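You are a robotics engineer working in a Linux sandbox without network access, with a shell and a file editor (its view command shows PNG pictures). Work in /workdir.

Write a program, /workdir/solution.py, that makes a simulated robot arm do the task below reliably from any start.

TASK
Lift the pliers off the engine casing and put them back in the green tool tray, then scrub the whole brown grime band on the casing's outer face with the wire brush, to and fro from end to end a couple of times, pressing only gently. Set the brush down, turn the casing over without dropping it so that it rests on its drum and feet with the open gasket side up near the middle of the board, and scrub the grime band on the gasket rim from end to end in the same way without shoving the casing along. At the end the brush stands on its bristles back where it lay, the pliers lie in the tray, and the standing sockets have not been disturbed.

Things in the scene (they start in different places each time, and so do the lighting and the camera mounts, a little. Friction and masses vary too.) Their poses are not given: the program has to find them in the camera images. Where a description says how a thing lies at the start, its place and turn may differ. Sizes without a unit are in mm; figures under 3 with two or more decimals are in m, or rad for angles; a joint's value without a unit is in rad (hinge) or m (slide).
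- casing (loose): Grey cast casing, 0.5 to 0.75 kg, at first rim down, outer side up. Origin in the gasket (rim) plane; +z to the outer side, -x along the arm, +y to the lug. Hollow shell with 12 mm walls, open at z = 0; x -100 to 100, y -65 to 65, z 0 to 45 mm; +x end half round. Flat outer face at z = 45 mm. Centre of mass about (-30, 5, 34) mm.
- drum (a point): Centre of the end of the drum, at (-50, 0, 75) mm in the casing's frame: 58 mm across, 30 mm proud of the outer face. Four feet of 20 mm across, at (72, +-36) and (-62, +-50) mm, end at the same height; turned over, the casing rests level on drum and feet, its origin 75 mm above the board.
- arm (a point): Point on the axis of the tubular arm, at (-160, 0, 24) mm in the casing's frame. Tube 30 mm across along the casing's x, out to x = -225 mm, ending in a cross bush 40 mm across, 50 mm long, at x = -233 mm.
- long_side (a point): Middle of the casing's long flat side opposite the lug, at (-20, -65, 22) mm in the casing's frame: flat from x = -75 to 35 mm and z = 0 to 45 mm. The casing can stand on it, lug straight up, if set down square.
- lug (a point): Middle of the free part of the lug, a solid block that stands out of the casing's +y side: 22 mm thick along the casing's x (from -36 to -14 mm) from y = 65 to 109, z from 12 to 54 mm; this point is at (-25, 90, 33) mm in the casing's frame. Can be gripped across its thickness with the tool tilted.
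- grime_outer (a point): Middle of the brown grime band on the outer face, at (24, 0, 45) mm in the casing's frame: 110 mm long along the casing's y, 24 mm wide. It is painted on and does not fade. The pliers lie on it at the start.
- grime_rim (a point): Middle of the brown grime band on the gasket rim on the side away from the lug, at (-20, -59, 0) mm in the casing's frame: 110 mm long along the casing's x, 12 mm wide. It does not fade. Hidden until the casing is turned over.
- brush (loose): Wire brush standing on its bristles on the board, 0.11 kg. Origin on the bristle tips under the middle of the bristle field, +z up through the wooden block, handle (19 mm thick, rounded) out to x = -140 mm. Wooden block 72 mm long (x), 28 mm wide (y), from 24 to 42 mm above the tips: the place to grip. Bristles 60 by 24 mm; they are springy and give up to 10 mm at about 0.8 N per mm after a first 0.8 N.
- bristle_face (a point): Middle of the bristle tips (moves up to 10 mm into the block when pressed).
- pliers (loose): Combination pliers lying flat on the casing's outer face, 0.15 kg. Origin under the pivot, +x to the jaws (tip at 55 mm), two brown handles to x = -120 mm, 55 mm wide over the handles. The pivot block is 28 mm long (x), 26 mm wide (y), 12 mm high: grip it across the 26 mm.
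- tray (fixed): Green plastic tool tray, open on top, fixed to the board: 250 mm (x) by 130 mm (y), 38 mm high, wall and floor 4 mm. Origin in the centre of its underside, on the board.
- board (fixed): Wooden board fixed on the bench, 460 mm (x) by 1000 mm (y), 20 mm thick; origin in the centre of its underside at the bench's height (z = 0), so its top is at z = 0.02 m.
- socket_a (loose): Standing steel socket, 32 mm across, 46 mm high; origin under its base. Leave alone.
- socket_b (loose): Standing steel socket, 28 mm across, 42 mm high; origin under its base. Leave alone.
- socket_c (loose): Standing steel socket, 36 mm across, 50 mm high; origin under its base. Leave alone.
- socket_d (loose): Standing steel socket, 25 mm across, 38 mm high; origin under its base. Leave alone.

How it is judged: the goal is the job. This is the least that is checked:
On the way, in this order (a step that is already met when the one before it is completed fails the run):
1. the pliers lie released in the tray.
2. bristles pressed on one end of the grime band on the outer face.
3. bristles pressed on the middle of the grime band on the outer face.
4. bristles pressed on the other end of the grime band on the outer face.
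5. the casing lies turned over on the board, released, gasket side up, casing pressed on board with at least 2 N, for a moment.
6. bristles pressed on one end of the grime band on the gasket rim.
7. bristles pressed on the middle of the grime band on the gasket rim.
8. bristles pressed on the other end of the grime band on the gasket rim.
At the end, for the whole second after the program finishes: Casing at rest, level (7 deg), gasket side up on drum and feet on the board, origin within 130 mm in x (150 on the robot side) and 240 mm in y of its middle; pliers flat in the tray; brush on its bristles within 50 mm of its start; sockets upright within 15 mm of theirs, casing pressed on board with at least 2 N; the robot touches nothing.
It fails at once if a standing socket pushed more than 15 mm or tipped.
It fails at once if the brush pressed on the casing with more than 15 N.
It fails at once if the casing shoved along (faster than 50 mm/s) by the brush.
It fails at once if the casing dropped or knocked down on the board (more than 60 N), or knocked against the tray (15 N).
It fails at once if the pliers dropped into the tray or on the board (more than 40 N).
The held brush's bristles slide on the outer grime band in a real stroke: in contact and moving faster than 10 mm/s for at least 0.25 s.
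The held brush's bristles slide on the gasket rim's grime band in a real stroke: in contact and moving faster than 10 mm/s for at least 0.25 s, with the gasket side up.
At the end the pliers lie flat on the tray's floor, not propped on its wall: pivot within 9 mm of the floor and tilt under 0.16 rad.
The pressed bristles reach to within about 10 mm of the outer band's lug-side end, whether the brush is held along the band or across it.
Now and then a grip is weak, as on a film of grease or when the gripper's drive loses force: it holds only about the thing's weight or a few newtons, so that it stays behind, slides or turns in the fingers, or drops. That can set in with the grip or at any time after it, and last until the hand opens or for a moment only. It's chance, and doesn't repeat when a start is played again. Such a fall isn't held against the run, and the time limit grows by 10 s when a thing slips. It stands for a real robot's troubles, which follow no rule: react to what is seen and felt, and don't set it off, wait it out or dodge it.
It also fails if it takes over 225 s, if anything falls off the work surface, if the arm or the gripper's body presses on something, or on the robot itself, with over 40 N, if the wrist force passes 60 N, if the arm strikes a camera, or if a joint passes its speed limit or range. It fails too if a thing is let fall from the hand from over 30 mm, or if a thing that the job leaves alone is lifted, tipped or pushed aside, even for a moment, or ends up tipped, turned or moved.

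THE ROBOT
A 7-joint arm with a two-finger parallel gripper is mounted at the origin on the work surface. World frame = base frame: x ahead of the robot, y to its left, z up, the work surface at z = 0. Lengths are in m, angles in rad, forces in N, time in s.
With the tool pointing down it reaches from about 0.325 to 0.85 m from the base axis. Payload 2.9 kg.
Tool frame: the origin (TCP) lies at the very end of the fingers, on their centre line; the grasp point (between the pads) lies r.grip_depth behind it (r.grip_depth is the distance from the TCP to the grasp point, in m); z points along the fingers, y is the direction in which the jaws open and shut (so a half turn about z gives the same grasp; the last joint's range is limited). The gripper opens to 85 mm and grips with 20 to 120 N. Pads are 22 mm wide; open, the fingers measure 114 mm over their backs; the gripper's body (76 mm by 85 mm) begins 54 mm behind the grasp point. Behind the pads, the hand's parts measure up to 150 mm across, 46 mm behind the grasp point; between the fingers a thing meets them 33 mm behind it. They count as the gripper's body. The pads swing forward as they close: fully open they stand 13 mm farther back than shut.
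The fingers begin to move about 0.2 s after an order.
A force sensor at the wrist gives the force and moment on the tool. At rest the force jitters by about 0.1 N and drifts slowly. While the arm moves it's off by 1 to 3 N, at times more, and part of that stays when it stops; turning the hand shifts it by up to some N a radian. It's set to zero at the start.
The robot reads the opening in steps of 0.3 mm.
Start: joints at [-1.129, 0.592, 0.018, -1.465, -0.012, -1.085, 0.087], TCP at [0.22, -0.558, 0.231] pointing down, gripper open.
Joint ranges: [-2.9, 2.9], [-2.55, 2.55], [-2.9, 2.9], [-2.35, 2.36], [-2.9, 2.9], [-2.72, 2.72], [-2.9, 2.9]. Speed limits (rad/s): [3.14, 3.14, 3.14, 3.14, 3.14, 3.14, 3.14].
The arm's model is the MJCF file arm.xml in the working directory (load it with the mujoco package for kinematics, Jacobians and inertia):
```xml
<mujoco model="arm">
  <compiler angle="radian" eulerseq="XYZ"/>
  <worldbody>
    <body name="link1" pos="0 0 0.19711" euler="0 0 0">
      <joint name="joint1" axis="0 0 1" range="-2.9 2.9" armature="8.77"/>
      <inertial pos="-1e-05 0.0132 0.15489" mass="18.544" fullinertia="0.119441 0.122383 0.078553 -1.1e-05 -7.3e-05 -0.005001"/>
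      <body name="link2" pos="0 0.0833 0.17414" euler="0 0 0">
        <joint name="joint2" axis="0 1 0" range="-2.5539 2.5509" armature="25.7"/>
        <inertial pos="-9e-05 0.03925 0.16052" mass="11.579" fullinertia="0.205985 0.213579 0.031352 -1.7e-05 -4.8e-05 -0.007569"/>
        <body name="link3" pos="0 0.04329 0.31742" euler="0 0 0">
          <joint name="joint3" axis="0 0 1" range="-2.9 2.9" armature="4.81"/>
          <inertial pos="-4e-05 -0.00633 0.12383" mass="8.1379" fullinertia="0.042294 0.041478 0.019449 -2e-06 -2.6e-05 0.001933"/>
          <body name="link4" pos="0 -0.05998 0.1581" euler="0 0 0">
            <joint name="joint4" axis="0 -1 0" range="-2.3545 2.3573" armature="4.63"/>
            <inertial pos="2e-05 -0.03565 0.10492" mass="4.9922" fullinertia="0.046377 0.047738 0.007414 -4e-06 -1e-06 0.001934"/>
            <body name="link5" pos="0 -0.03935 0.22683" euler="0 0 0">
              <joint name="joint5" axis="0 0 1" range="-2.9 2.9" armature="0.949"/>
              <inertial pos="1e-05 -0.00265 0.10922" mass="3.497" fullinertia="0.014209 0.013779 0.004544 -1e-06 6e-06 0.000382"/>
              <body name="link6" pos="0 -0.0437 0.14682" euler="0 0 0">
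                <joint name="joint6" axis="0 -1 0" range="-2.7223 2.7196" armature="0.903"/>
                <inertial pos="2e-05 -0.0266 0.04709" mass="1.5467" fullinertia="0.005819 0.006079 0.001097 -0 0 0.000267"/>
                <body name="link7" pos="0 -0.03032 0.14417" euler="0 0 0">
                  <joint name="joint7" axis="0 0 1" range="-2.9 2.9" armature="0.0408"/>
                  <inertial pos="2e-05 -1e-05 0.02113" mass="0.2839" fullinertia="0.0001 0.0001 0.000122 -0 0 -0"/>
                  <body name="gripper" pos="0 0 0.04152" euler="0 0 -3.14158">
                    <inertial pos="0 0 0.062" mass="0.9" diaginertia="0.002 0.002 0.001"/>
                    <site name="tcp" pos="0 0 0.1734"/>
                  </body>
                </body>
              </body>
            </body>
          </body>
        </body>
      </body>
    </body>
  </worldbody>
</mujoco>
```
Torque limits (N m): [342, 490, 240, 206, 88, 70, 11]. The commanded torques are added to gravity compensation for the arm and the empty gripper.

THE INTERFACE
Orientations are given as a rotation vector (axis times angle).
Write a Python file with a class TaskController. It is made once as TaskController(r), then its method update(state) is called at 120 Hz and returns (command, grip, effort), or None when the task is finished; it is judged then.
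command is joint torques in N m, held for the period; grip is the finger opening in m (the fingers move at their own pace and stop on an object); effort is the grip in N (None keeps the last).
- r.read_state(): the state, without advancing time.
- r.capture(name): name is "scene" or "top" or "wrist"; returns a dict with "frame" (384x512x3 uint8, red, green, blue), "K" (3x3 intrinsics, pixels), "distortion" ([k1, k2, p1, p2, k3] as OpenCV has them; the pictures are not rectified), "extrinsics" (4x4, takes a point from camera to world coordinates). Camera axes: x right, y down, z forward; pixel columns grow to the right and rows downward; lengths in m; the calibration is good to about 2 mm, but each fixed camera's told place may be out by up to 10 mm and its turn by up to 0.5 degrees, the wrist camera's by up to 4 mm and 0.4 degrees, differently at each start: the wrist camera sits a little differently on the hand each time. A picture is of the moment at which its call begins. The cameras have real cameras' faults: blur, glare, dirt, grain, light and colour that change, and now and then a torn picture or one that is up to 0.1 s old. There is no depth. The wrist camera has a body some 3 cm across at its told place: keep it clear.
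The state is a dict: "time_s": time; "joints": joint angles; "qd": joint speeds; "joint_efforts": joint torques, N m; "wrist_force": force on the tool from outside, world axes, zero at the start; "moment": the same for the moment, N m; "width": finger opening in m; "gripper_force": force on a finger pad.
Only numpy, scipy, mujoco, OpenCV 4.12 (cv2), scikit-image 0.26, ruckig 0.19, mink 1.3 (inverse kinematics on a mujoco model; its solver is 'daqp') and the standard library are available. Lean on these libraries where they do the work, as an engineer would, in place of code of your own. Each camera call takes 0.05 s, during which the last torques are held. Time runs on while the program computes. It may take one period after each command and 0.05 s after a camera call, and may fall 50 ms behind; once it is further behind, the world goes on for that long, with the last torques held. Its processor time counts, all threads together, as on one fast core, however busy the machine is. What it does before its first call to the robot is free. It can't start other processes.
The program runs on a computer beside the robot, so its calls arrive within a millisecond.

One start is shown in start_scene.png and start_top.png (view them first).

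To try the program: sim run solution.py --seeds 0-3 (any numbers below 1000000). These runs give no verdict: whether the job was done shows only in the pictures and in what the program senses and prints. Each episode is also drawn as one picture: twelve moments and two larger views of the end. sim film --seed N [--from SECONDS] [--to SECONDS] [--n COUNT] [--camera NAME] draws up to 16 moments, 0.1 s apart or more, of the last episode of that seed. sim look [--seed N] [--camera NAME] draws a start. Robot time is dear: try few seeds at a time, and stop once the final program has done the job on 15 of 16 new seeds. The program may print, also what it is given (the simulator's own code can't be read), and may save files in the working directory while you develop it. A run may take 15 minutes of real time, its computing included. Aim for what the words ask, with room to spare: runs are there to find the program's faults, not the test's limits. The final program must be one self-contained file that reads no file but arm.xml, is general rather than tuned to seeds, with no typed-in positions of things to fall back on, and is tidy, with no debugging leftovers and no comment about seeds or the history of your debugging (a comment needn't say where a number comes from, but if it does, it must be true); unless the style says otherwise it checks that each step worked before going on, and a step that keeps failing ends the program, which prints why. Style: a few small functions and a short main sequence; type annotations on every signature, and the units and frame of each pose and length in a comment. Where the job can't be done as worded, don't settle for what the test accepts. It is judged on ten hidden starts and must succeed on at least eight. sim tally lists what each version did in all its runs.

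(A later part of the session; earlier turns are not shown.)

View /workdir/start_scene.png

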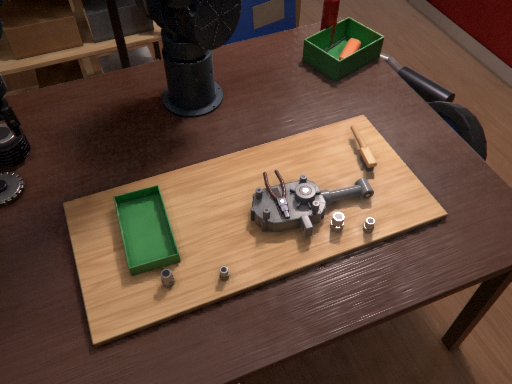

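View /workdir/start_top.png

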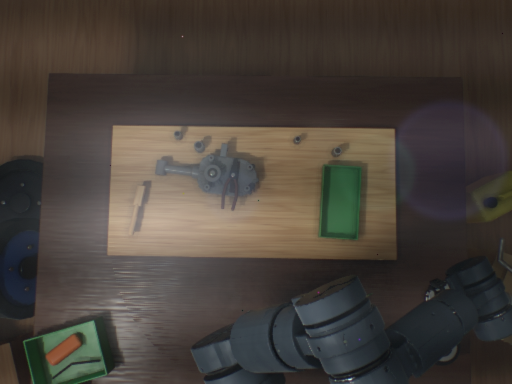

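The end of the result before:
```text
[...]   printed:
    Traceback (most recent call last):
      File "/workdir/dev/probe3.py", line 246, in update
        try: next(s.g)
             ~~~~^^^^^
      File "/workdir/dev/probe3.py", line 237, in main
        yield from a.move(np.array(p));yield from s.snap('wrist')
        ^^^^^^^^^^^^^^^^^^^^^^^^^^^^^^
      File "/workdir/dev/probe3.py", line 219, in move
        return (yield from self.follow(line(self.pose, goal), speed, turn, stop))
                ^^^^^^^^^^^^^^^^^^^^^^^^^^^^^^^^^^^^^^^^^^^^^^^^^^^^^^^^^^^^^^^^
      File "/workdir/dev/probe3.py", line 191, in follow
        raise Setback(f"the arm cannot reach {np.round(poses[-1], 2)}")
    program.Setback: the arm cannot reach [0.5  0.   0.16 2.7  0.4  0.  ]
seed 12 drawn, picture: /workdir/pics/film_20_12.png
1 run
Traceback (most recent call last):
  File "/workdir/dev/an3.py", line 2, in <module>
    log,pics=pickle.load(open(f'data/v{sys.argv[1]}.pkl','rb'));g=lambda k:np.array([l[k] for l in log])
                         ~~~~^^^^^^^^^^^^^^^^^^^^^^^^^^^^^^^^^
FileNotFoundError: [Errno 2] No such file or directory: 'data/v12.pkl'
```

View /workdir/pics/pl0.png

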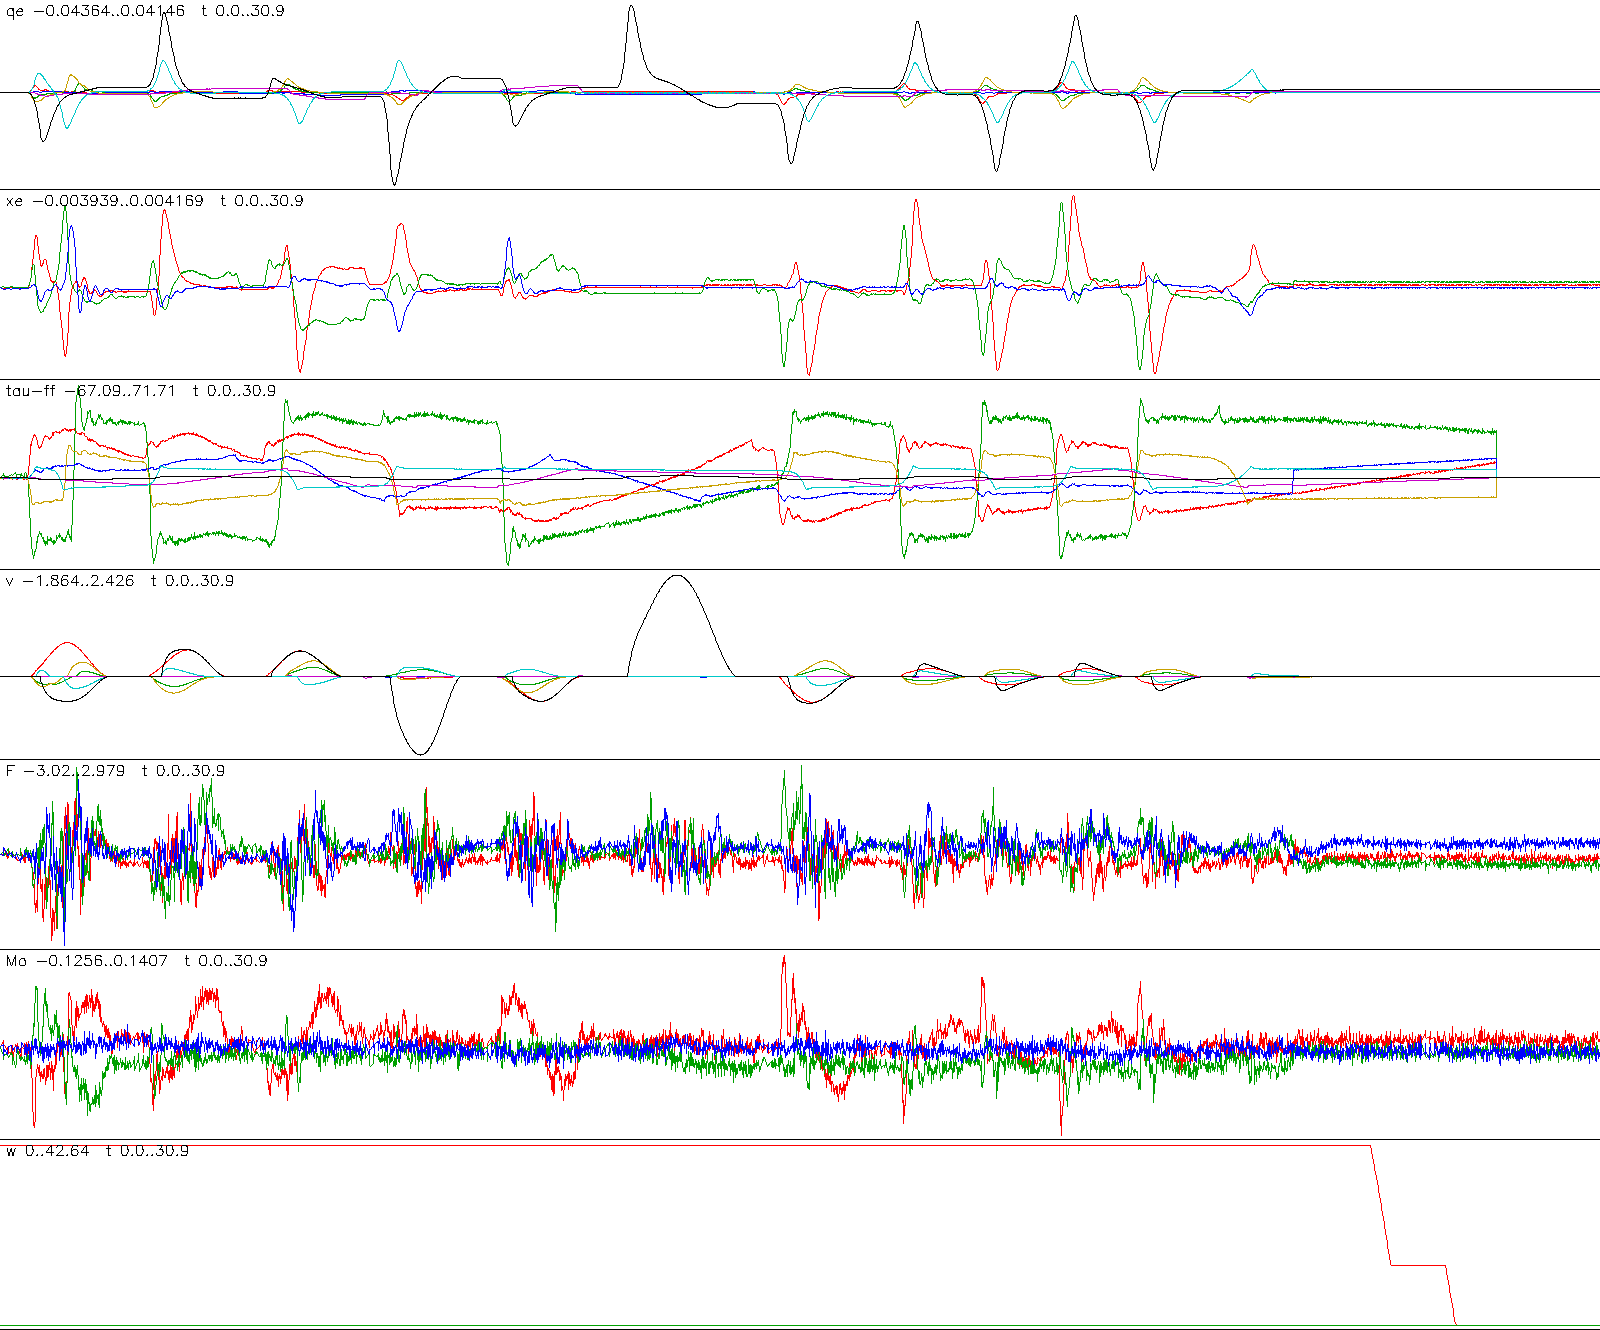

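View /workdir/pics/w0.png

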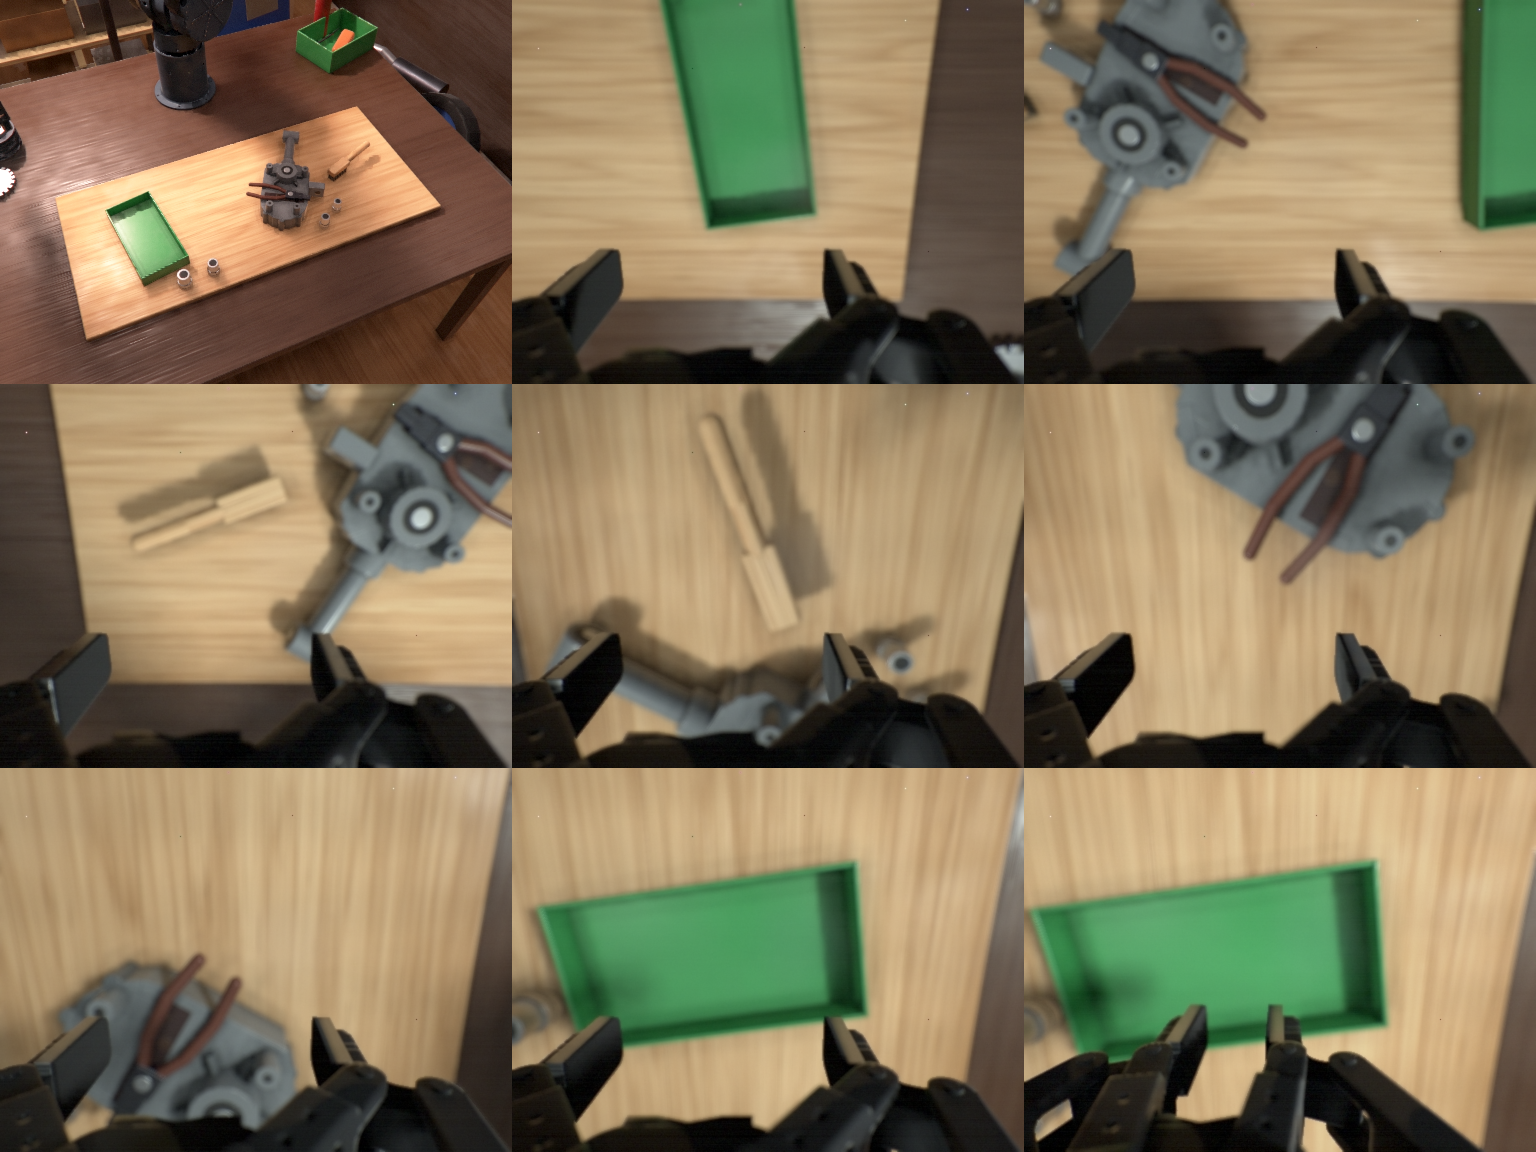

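```bash
cd /workdir; python - <<'E'
s=open('dev/p3_tail.py').read()
s=s.replace("[.50,0,.16,2.7,.4,0]","[.50,0,.16,2.3,.3,0]").replace("            yield from a.move(np.array(p));yield from s.snap('wrist')","            try: yield from a.move(np.array(p))\n            except Setback as e: print(e)\n            yield from s.snap('wrist')").replace("([.1,0],[0,0],[0,.1],[0,0])","([-.1,0],[0,0],[0,-.1],[0,0])")
open('dev/p3_tail.py','w').write(s)
E
cat src/00_head.py src/30_arm.py dev/p3_tail.py > dev/probe3.py; sim run dev/probe3.py --seeds 12 && python dev/an3.py 12
```

```text
seed 12: ran (39.84 s, 0.17 s of it while the program computed)
  peaks (forces smoothed over 0.04 s; joint_speed as a share of its limit): {'wrist_N': 5.34, 'joint_speed': 0.63}
  printed:
    [22.89700748 43.8571201  15.63201882 16.2832153   5.82940168  7.08670295
      0.81448766]
seed 12 drawn, picture: /workdir/pics/film_21_12.png
1 run
```

View /workdir/pics/pl0.png

View /workdir/pics/w0.png

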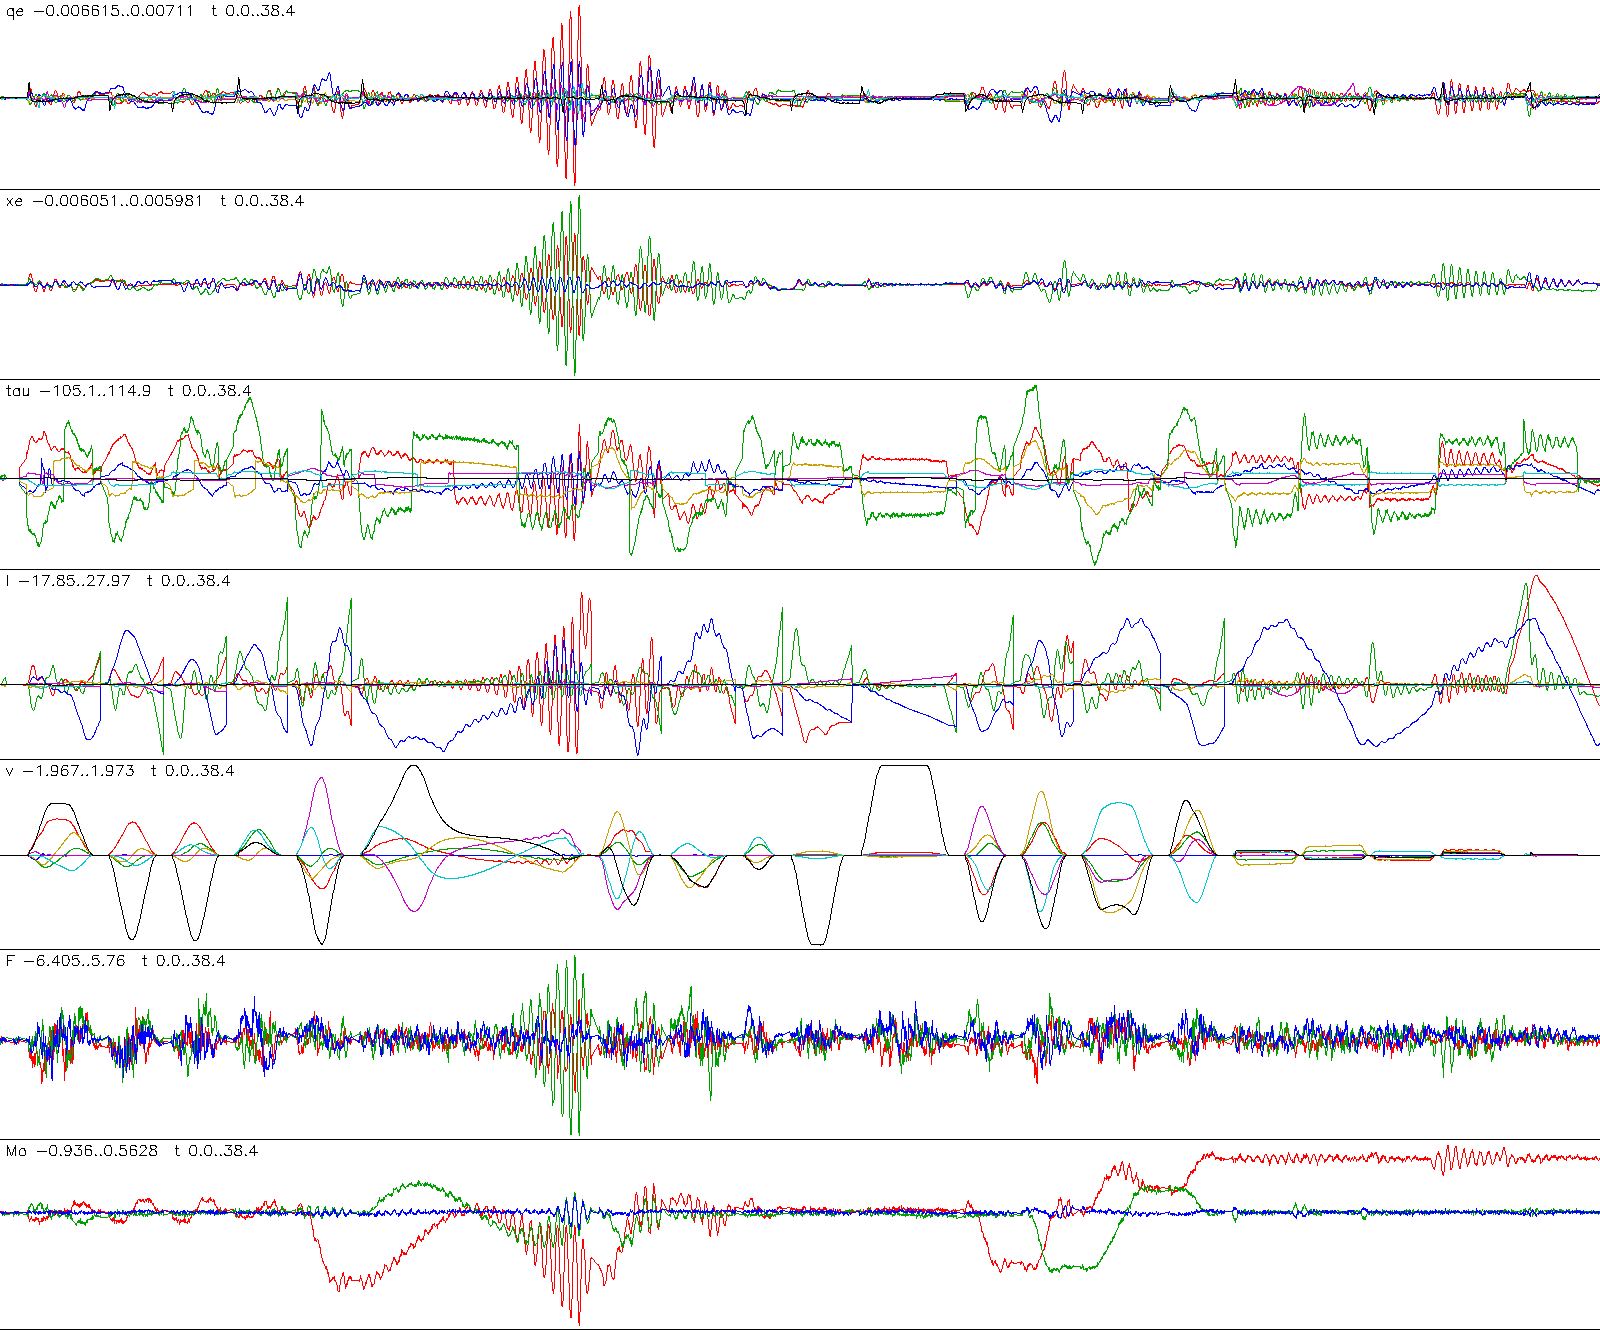

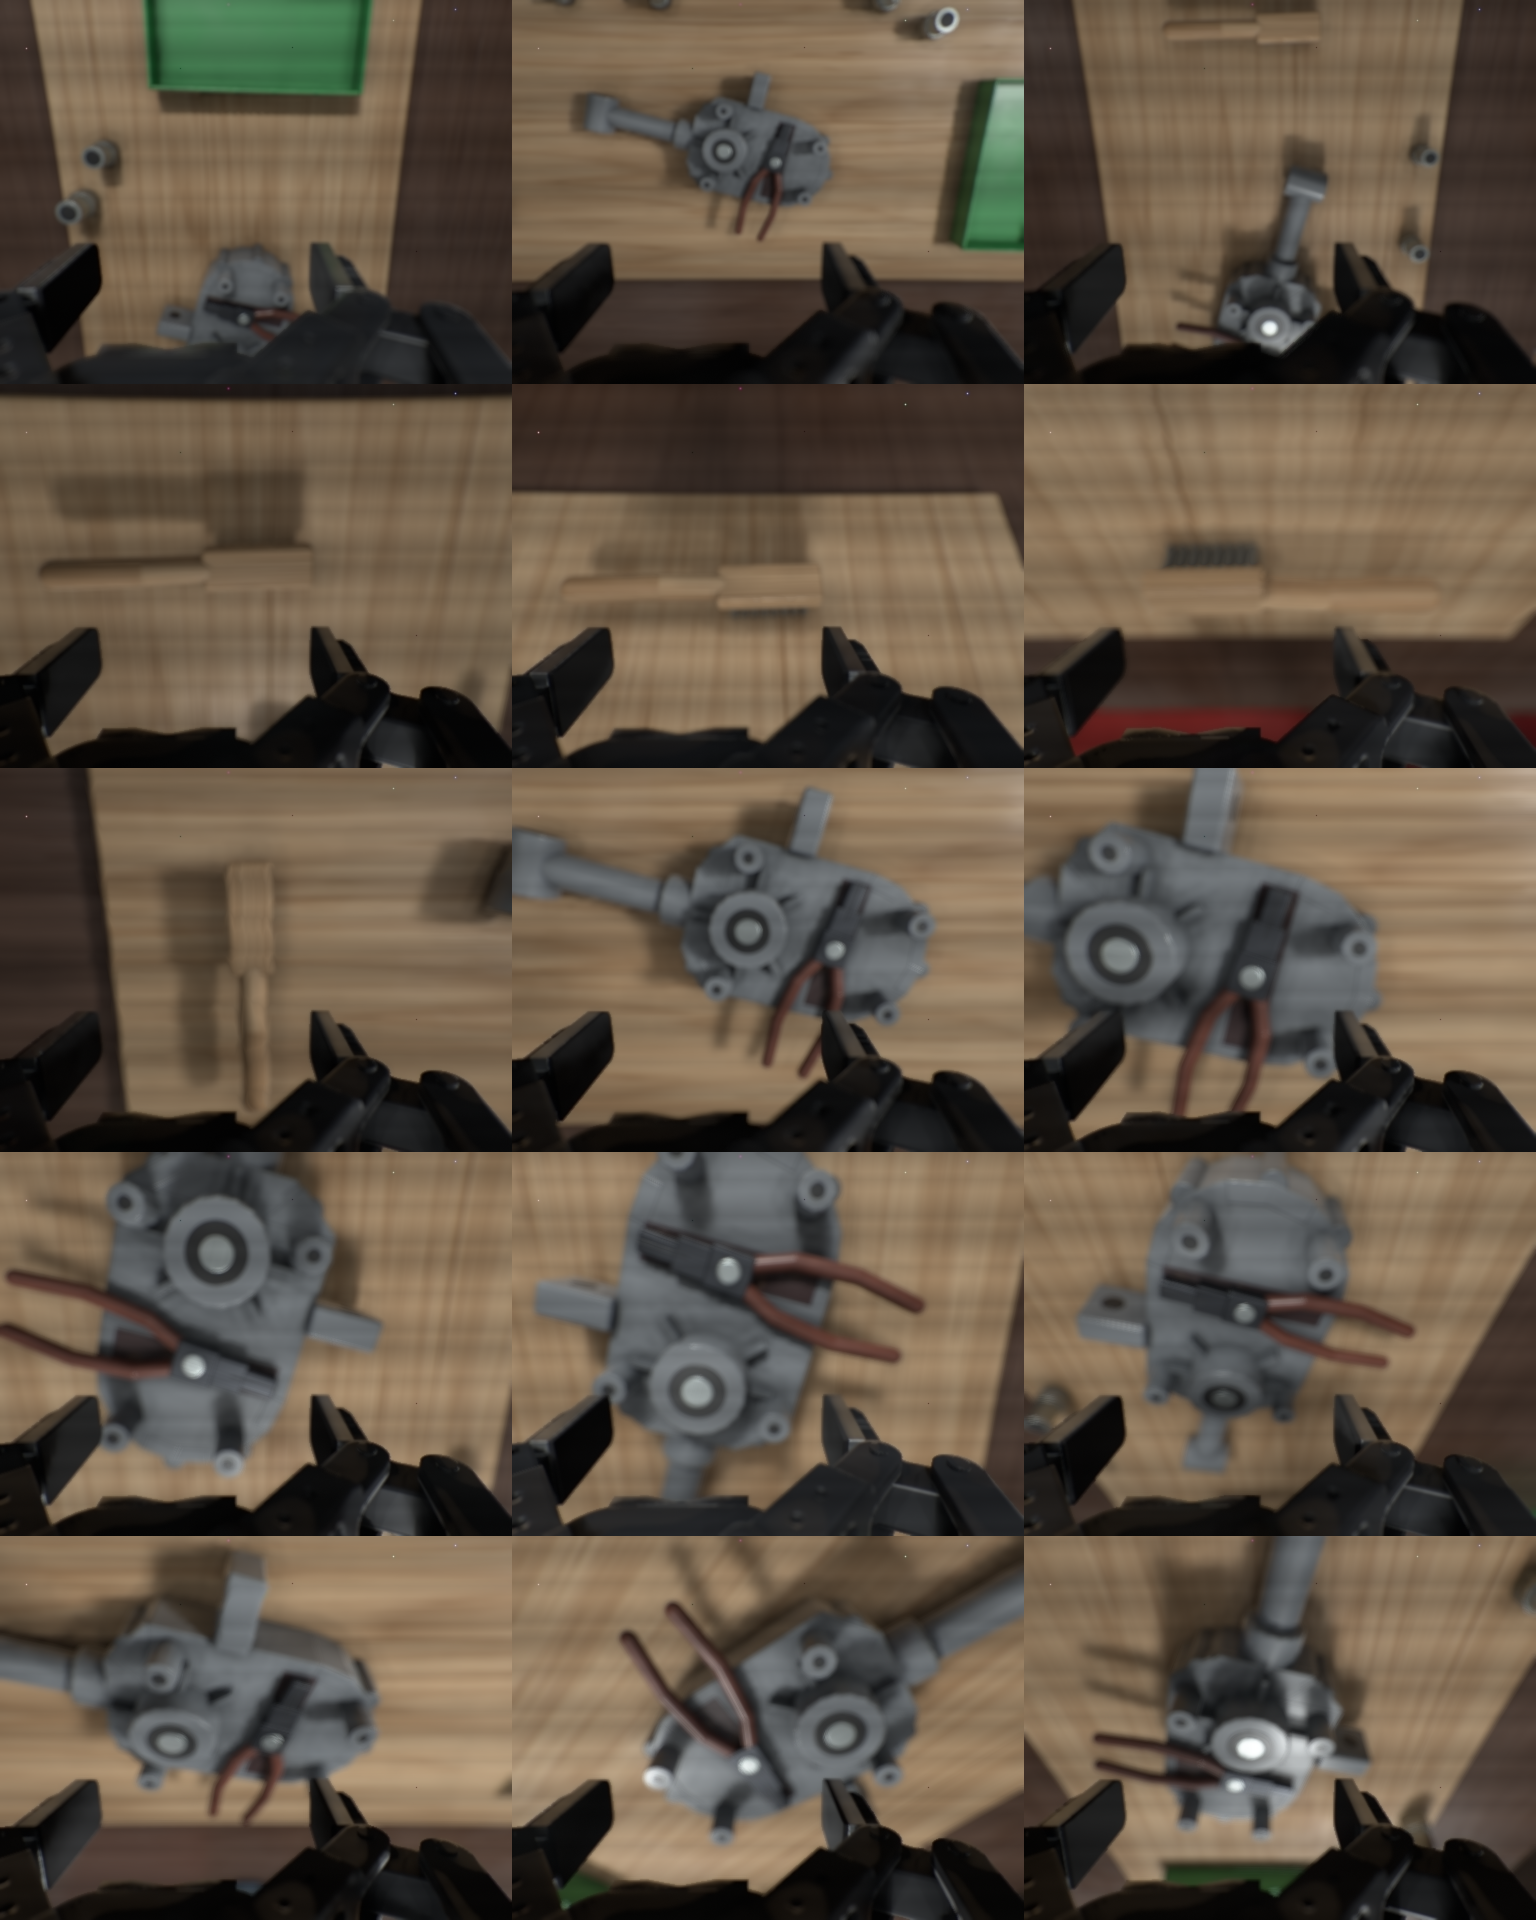

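```bash
cd /workdir; cat > dev/id.py <<'E'
from an1 import *
log,pics=pickle.load(open(f'data/v12.pkl','rb'));g=lambda k:np.array([l[k] for l in log])
t=g('time_s');m=(t>12.4)&(t<13.6);t=t[m];q=g('joints')[m];v=g('qd')[m];tau=g('tau')[m];ef=g('joint_efforts')[m]
best=None
def amp(y,w,s):
    tt=t-t.mean();A=np.c_[np.exp(s*tt)*np.cos(w*tt),-np.exp(s*tt)*np.sin(w*tt),np.vander(tt,6)];c=np.linalg.lstsq(A,y)[0];return c[0]+1j*c[1],np.std(A@c-y)
_,w,s=min((amp(q[:,0],w,s)[1],w,s) for w in np.arange(20,40,.2) for s in np.arange(0,3,.2));print(w,s)
Q=amp(q,w,s)[0];V=amp(v,w,s)[0];T=amp(tau,w,s)[0];Ef=amp(ef,w,s)[0];p=s+1j*w
print('v/q',abs(V/Q/p),np.angle(V/Q/p)/w*1e3)
D.qpos[:]=q[60];mujoco.mj_forward(M,D);H=np.zeros((7,7))
for i in range(7): mujoco.mj_mulM(M,D,H[i],np.eye(7)[i])
X=H@Q*p*p/T;print('Mqdd/tau',abs(X),np.angle(X)/w*1e3,np.diag(H));print(abs(Ef/T),np.angle(Ef/T)/w*1e3,abs(Q)*1e3)
for l in log[::300]:
    x,R,_=fk(l['joints']);print(np.cross(R[:,2],[0,0,-1]),l['moment'],l['wrist_force'])
for n,cs in pics[2:]:
    print(np.array([c['extrinsics'][:3,3]-cs[2]['extrinsics'][:3,3] for c in cs[:2]]).ravel()*1e3)
E
python dev/id.py
```

```text
29.399999999999967 1.2000000000000002
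v/q [0.4141 0.5123 0.0409 1.0342 1.01   0.6674 1.032 ] [30.2787 29.9306 32.3548 56.1213 25.8763 46.6626  1.0146]
Mqdd/tau [1.6787 1.8092 0.9308 1.3993 1.2963 1.269  0.0332] [-14.4979 -23.8251   1.0089 -31.892  -11.1451 -15.0199  -7.9626] [14.3242 32.0446  5.9848  5.7271  1.0261  0.9776  0.0419]
[0.9524 1.0101 0.9882 0.9764 0.9687 1.0027 0.9805] [-9.1719 -8.7921 -8.5276 -9.8378 -9.2758 -6.1039 -4.7654] [3.4031 0.4554 1.5377 0.1274 0.5875 0.2753 0.0598]
[-0.0155 -0.0054 -0.    ] [0.004  0.0037 0.0049] [0. 0. 0.]
[ 0.0003 -0.0004  0.    ] [-0.0932  0.007  -0.0013] [-1.4542 -1.3902 -2.5471]
[0.0002 0.0002 0.    ] [-0.0167  0.0302 -0.0105] [-0.5451 -0.4771  0.538 ]
[-0.6448  0.0001  0.    ] [-0.5315  0.0247  0.0077] [-0.2793  0.592   0.1023]
[-0.0183  0.1141  0.    ] [0.0025 0.1083 0.0032] [ 0.4207  0.0091 -0.0278]
[-0.5204 -0.0671 -0.    ] [-0.2137  0.0292  0.0511] [-1.8547  3.0592  0.5549]
[-0.0004  0.      0.    ] [0.1516 0.001  0.0159] [0.2577 2.0928 0.0337]
[ 0.     -0.0009  0.    ] [ 0.0135 -0.0006 -0.0011] [-0.7057  0.4296 -0.0594]
[ 0.     -0.0001  0.    ] [ 0.0179 -0.0117  0.011 ] [-0.4406 -1.0325  1.0172]
[-0.4788 -0.0115 -0.    ] [-0.4863  0.0221  0.0218] [-1.2876 -1.228   0.6801]
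[0.2863 0.1396 0.    ] [0.3318 0.1431 0.0082] [-0.4931  0.7543 -0.733 ]
[ 0.48   -0.0012  0.    ] [ 0.4251  0.0098 -0.006 ] [ 0.2533 -0.1627 -0.3229]
[ 0.4794 -0.0007  0.    ] [ 0.44    0.0118 -0.0043] [-0.1584 -0.0401 -0.198 ]
[ 0.4795 -0.0003  0.    ] [ 0.4625 -0.0053 -0.001 ] [-0.4967  0.6248 -0.0722]
[ 0.4792 -0.      0.    ] [0.4372 0.0249 0.0116] [0.002  0.3454 0.6421]
[ 0.0382  0.0515  0.0033  0.0001 -0.0014  0.0119]
[0.0077 0.0616 0.0078 0.0005 0.0103 0.0103]
[-0.0267  0.0583  0.0573 -0.0162  0.0226 -0.0313]
[ 0.0964 -0.1412  0.0186 -0.0412  0.0193 -0.0573]
[-0.1409  0.299   0.0135  0.0525 -0.0995  0.0059]
[-0.8851  2.301  -0.0346 -0.3468  0.9214 -0.0074]
[-0.8185  1.4245 -0.1408 -0.6839  1.1463 -0.1237]
[ 0.0131  0.1346 -0.0023  0.0126  0.0993  0.0128]
[-0.0262 -0.065  -0.0266 -0.0004 -0.0231  0.0024]
[-0.0012 -0.0009 -0.0017 -0.0013  0.0011 -0.0025]
[-0.0011 -0.0115  0.003  -0.0024 -0.0125  0.0014]
[ 0.0065  0.0365 -0.0037 -0.0521 -0.1013 -0.0162]
[ 0.0032 -1.0892  0.2402 -0.022  -0.4778  0.0368]
[ 0.0012  0.0031 -0.002   0.0012  0.0158 -0.0021]
[-0.0116  0.0009 -0.0183 -0.0024 -0.0125 -0.0147]
```

```bash
cd /workdir; cat > dev/eig.py <<'E'
import numpy as np
from scipy.linalg import expm
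dt=1/120
def z(B,M,K,w,a,kd,ki,delay):
    D=K*.0145;A=np.zeros((5,5));A[0,1]=A[2,3]=1;A[1]=np.array([-K,-D,K,D,1])/B;A[3]=np.array([K,D,-K,-D,0])/M;P=expm(A*dt)
    def f(x):
        h=x[4]+dt*x[1];h+=min(a*dt,1)*(x[2]-h);I=x[5]+dt*x[2];u=-(B+M)*(w*w*(h+ki*I)+kd*w*x[1])
        return np.r_[(P@np.r_[x[:4],x[6] if delay else u])[:4],h,I,u]
    e=np.linalg.eigvals(np.array([f(v) for v in np.eye(7)]).T);s=np.log(e[abs(e)>1e-6]+0j)/dt;return round((-s.real/abs(s)).min(),2)
for w,a,kd in [(30,200,1.6),(25,200,1.8),(25,6,1.6),(25,12,1.6),(20,8,1.6),(20,8,1.8),(20,15,1.8),(30,8,1.6),(40,8,1.6)]:
    print(w,a,kd,[[float(z(*p,w,a,kd,5,d)) for p in [(8.77,5.5,5500),(8.77,9,5500),(25.7,8,8300),(4.63,1.2,3570),(.9,.1,1100)]] for d in(0,1)])
E
python dev/eig.py
```

```text
30 200 1.6 [[-0.0, -0.1, -0.03, 0.3, 0.97], [-0.05, -0.12, -0.07, 0.17, 0.46]]
25 200 1.8 [[0.09, -0.02, 0.06, 0.42, 0.92], [0.04, -0.05, 0.02, 0.3, 0.59]]
25 6 1.6 [[0.3, 0.12, 0.31, 0.64, 0.85], [0.23, 0.08, 0.24, 0.42, 0.67]]
25 12 1.6 [[0.2, 0.04, 0.21, 0.67, 0.85], [0.15, 0.01, 0.16, 0.41, 0.66]]
20 8 1.6 [[0.42, 0.17, 0.5, 0.58, 0.75], [0.32, 0.13, 0.35, 0.54, 0.72]]
20 8 1.8 [[0.46, 0.21, 0.46, 0.6, 0.72], [0.34, 0.17, 0.37, 0.49, 0.69]]
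20 15 1.8 [[0.34, 0.13, 0.35, 0.62, 0.75], [0.26, 0.09, 0.27, 0.48, 0.69]]
30 8 1.6 [[0.18, 0.04, 0.19, 0.78, 0.87], [0.14, 0.02, 0.15, 0.31, 0.61]]
40 8 1.6 [[0.11, -0.01, 0.11, 0.47, 0.96], [-0.02, -0.12, 0.07, 0.13, 0.37]]
```

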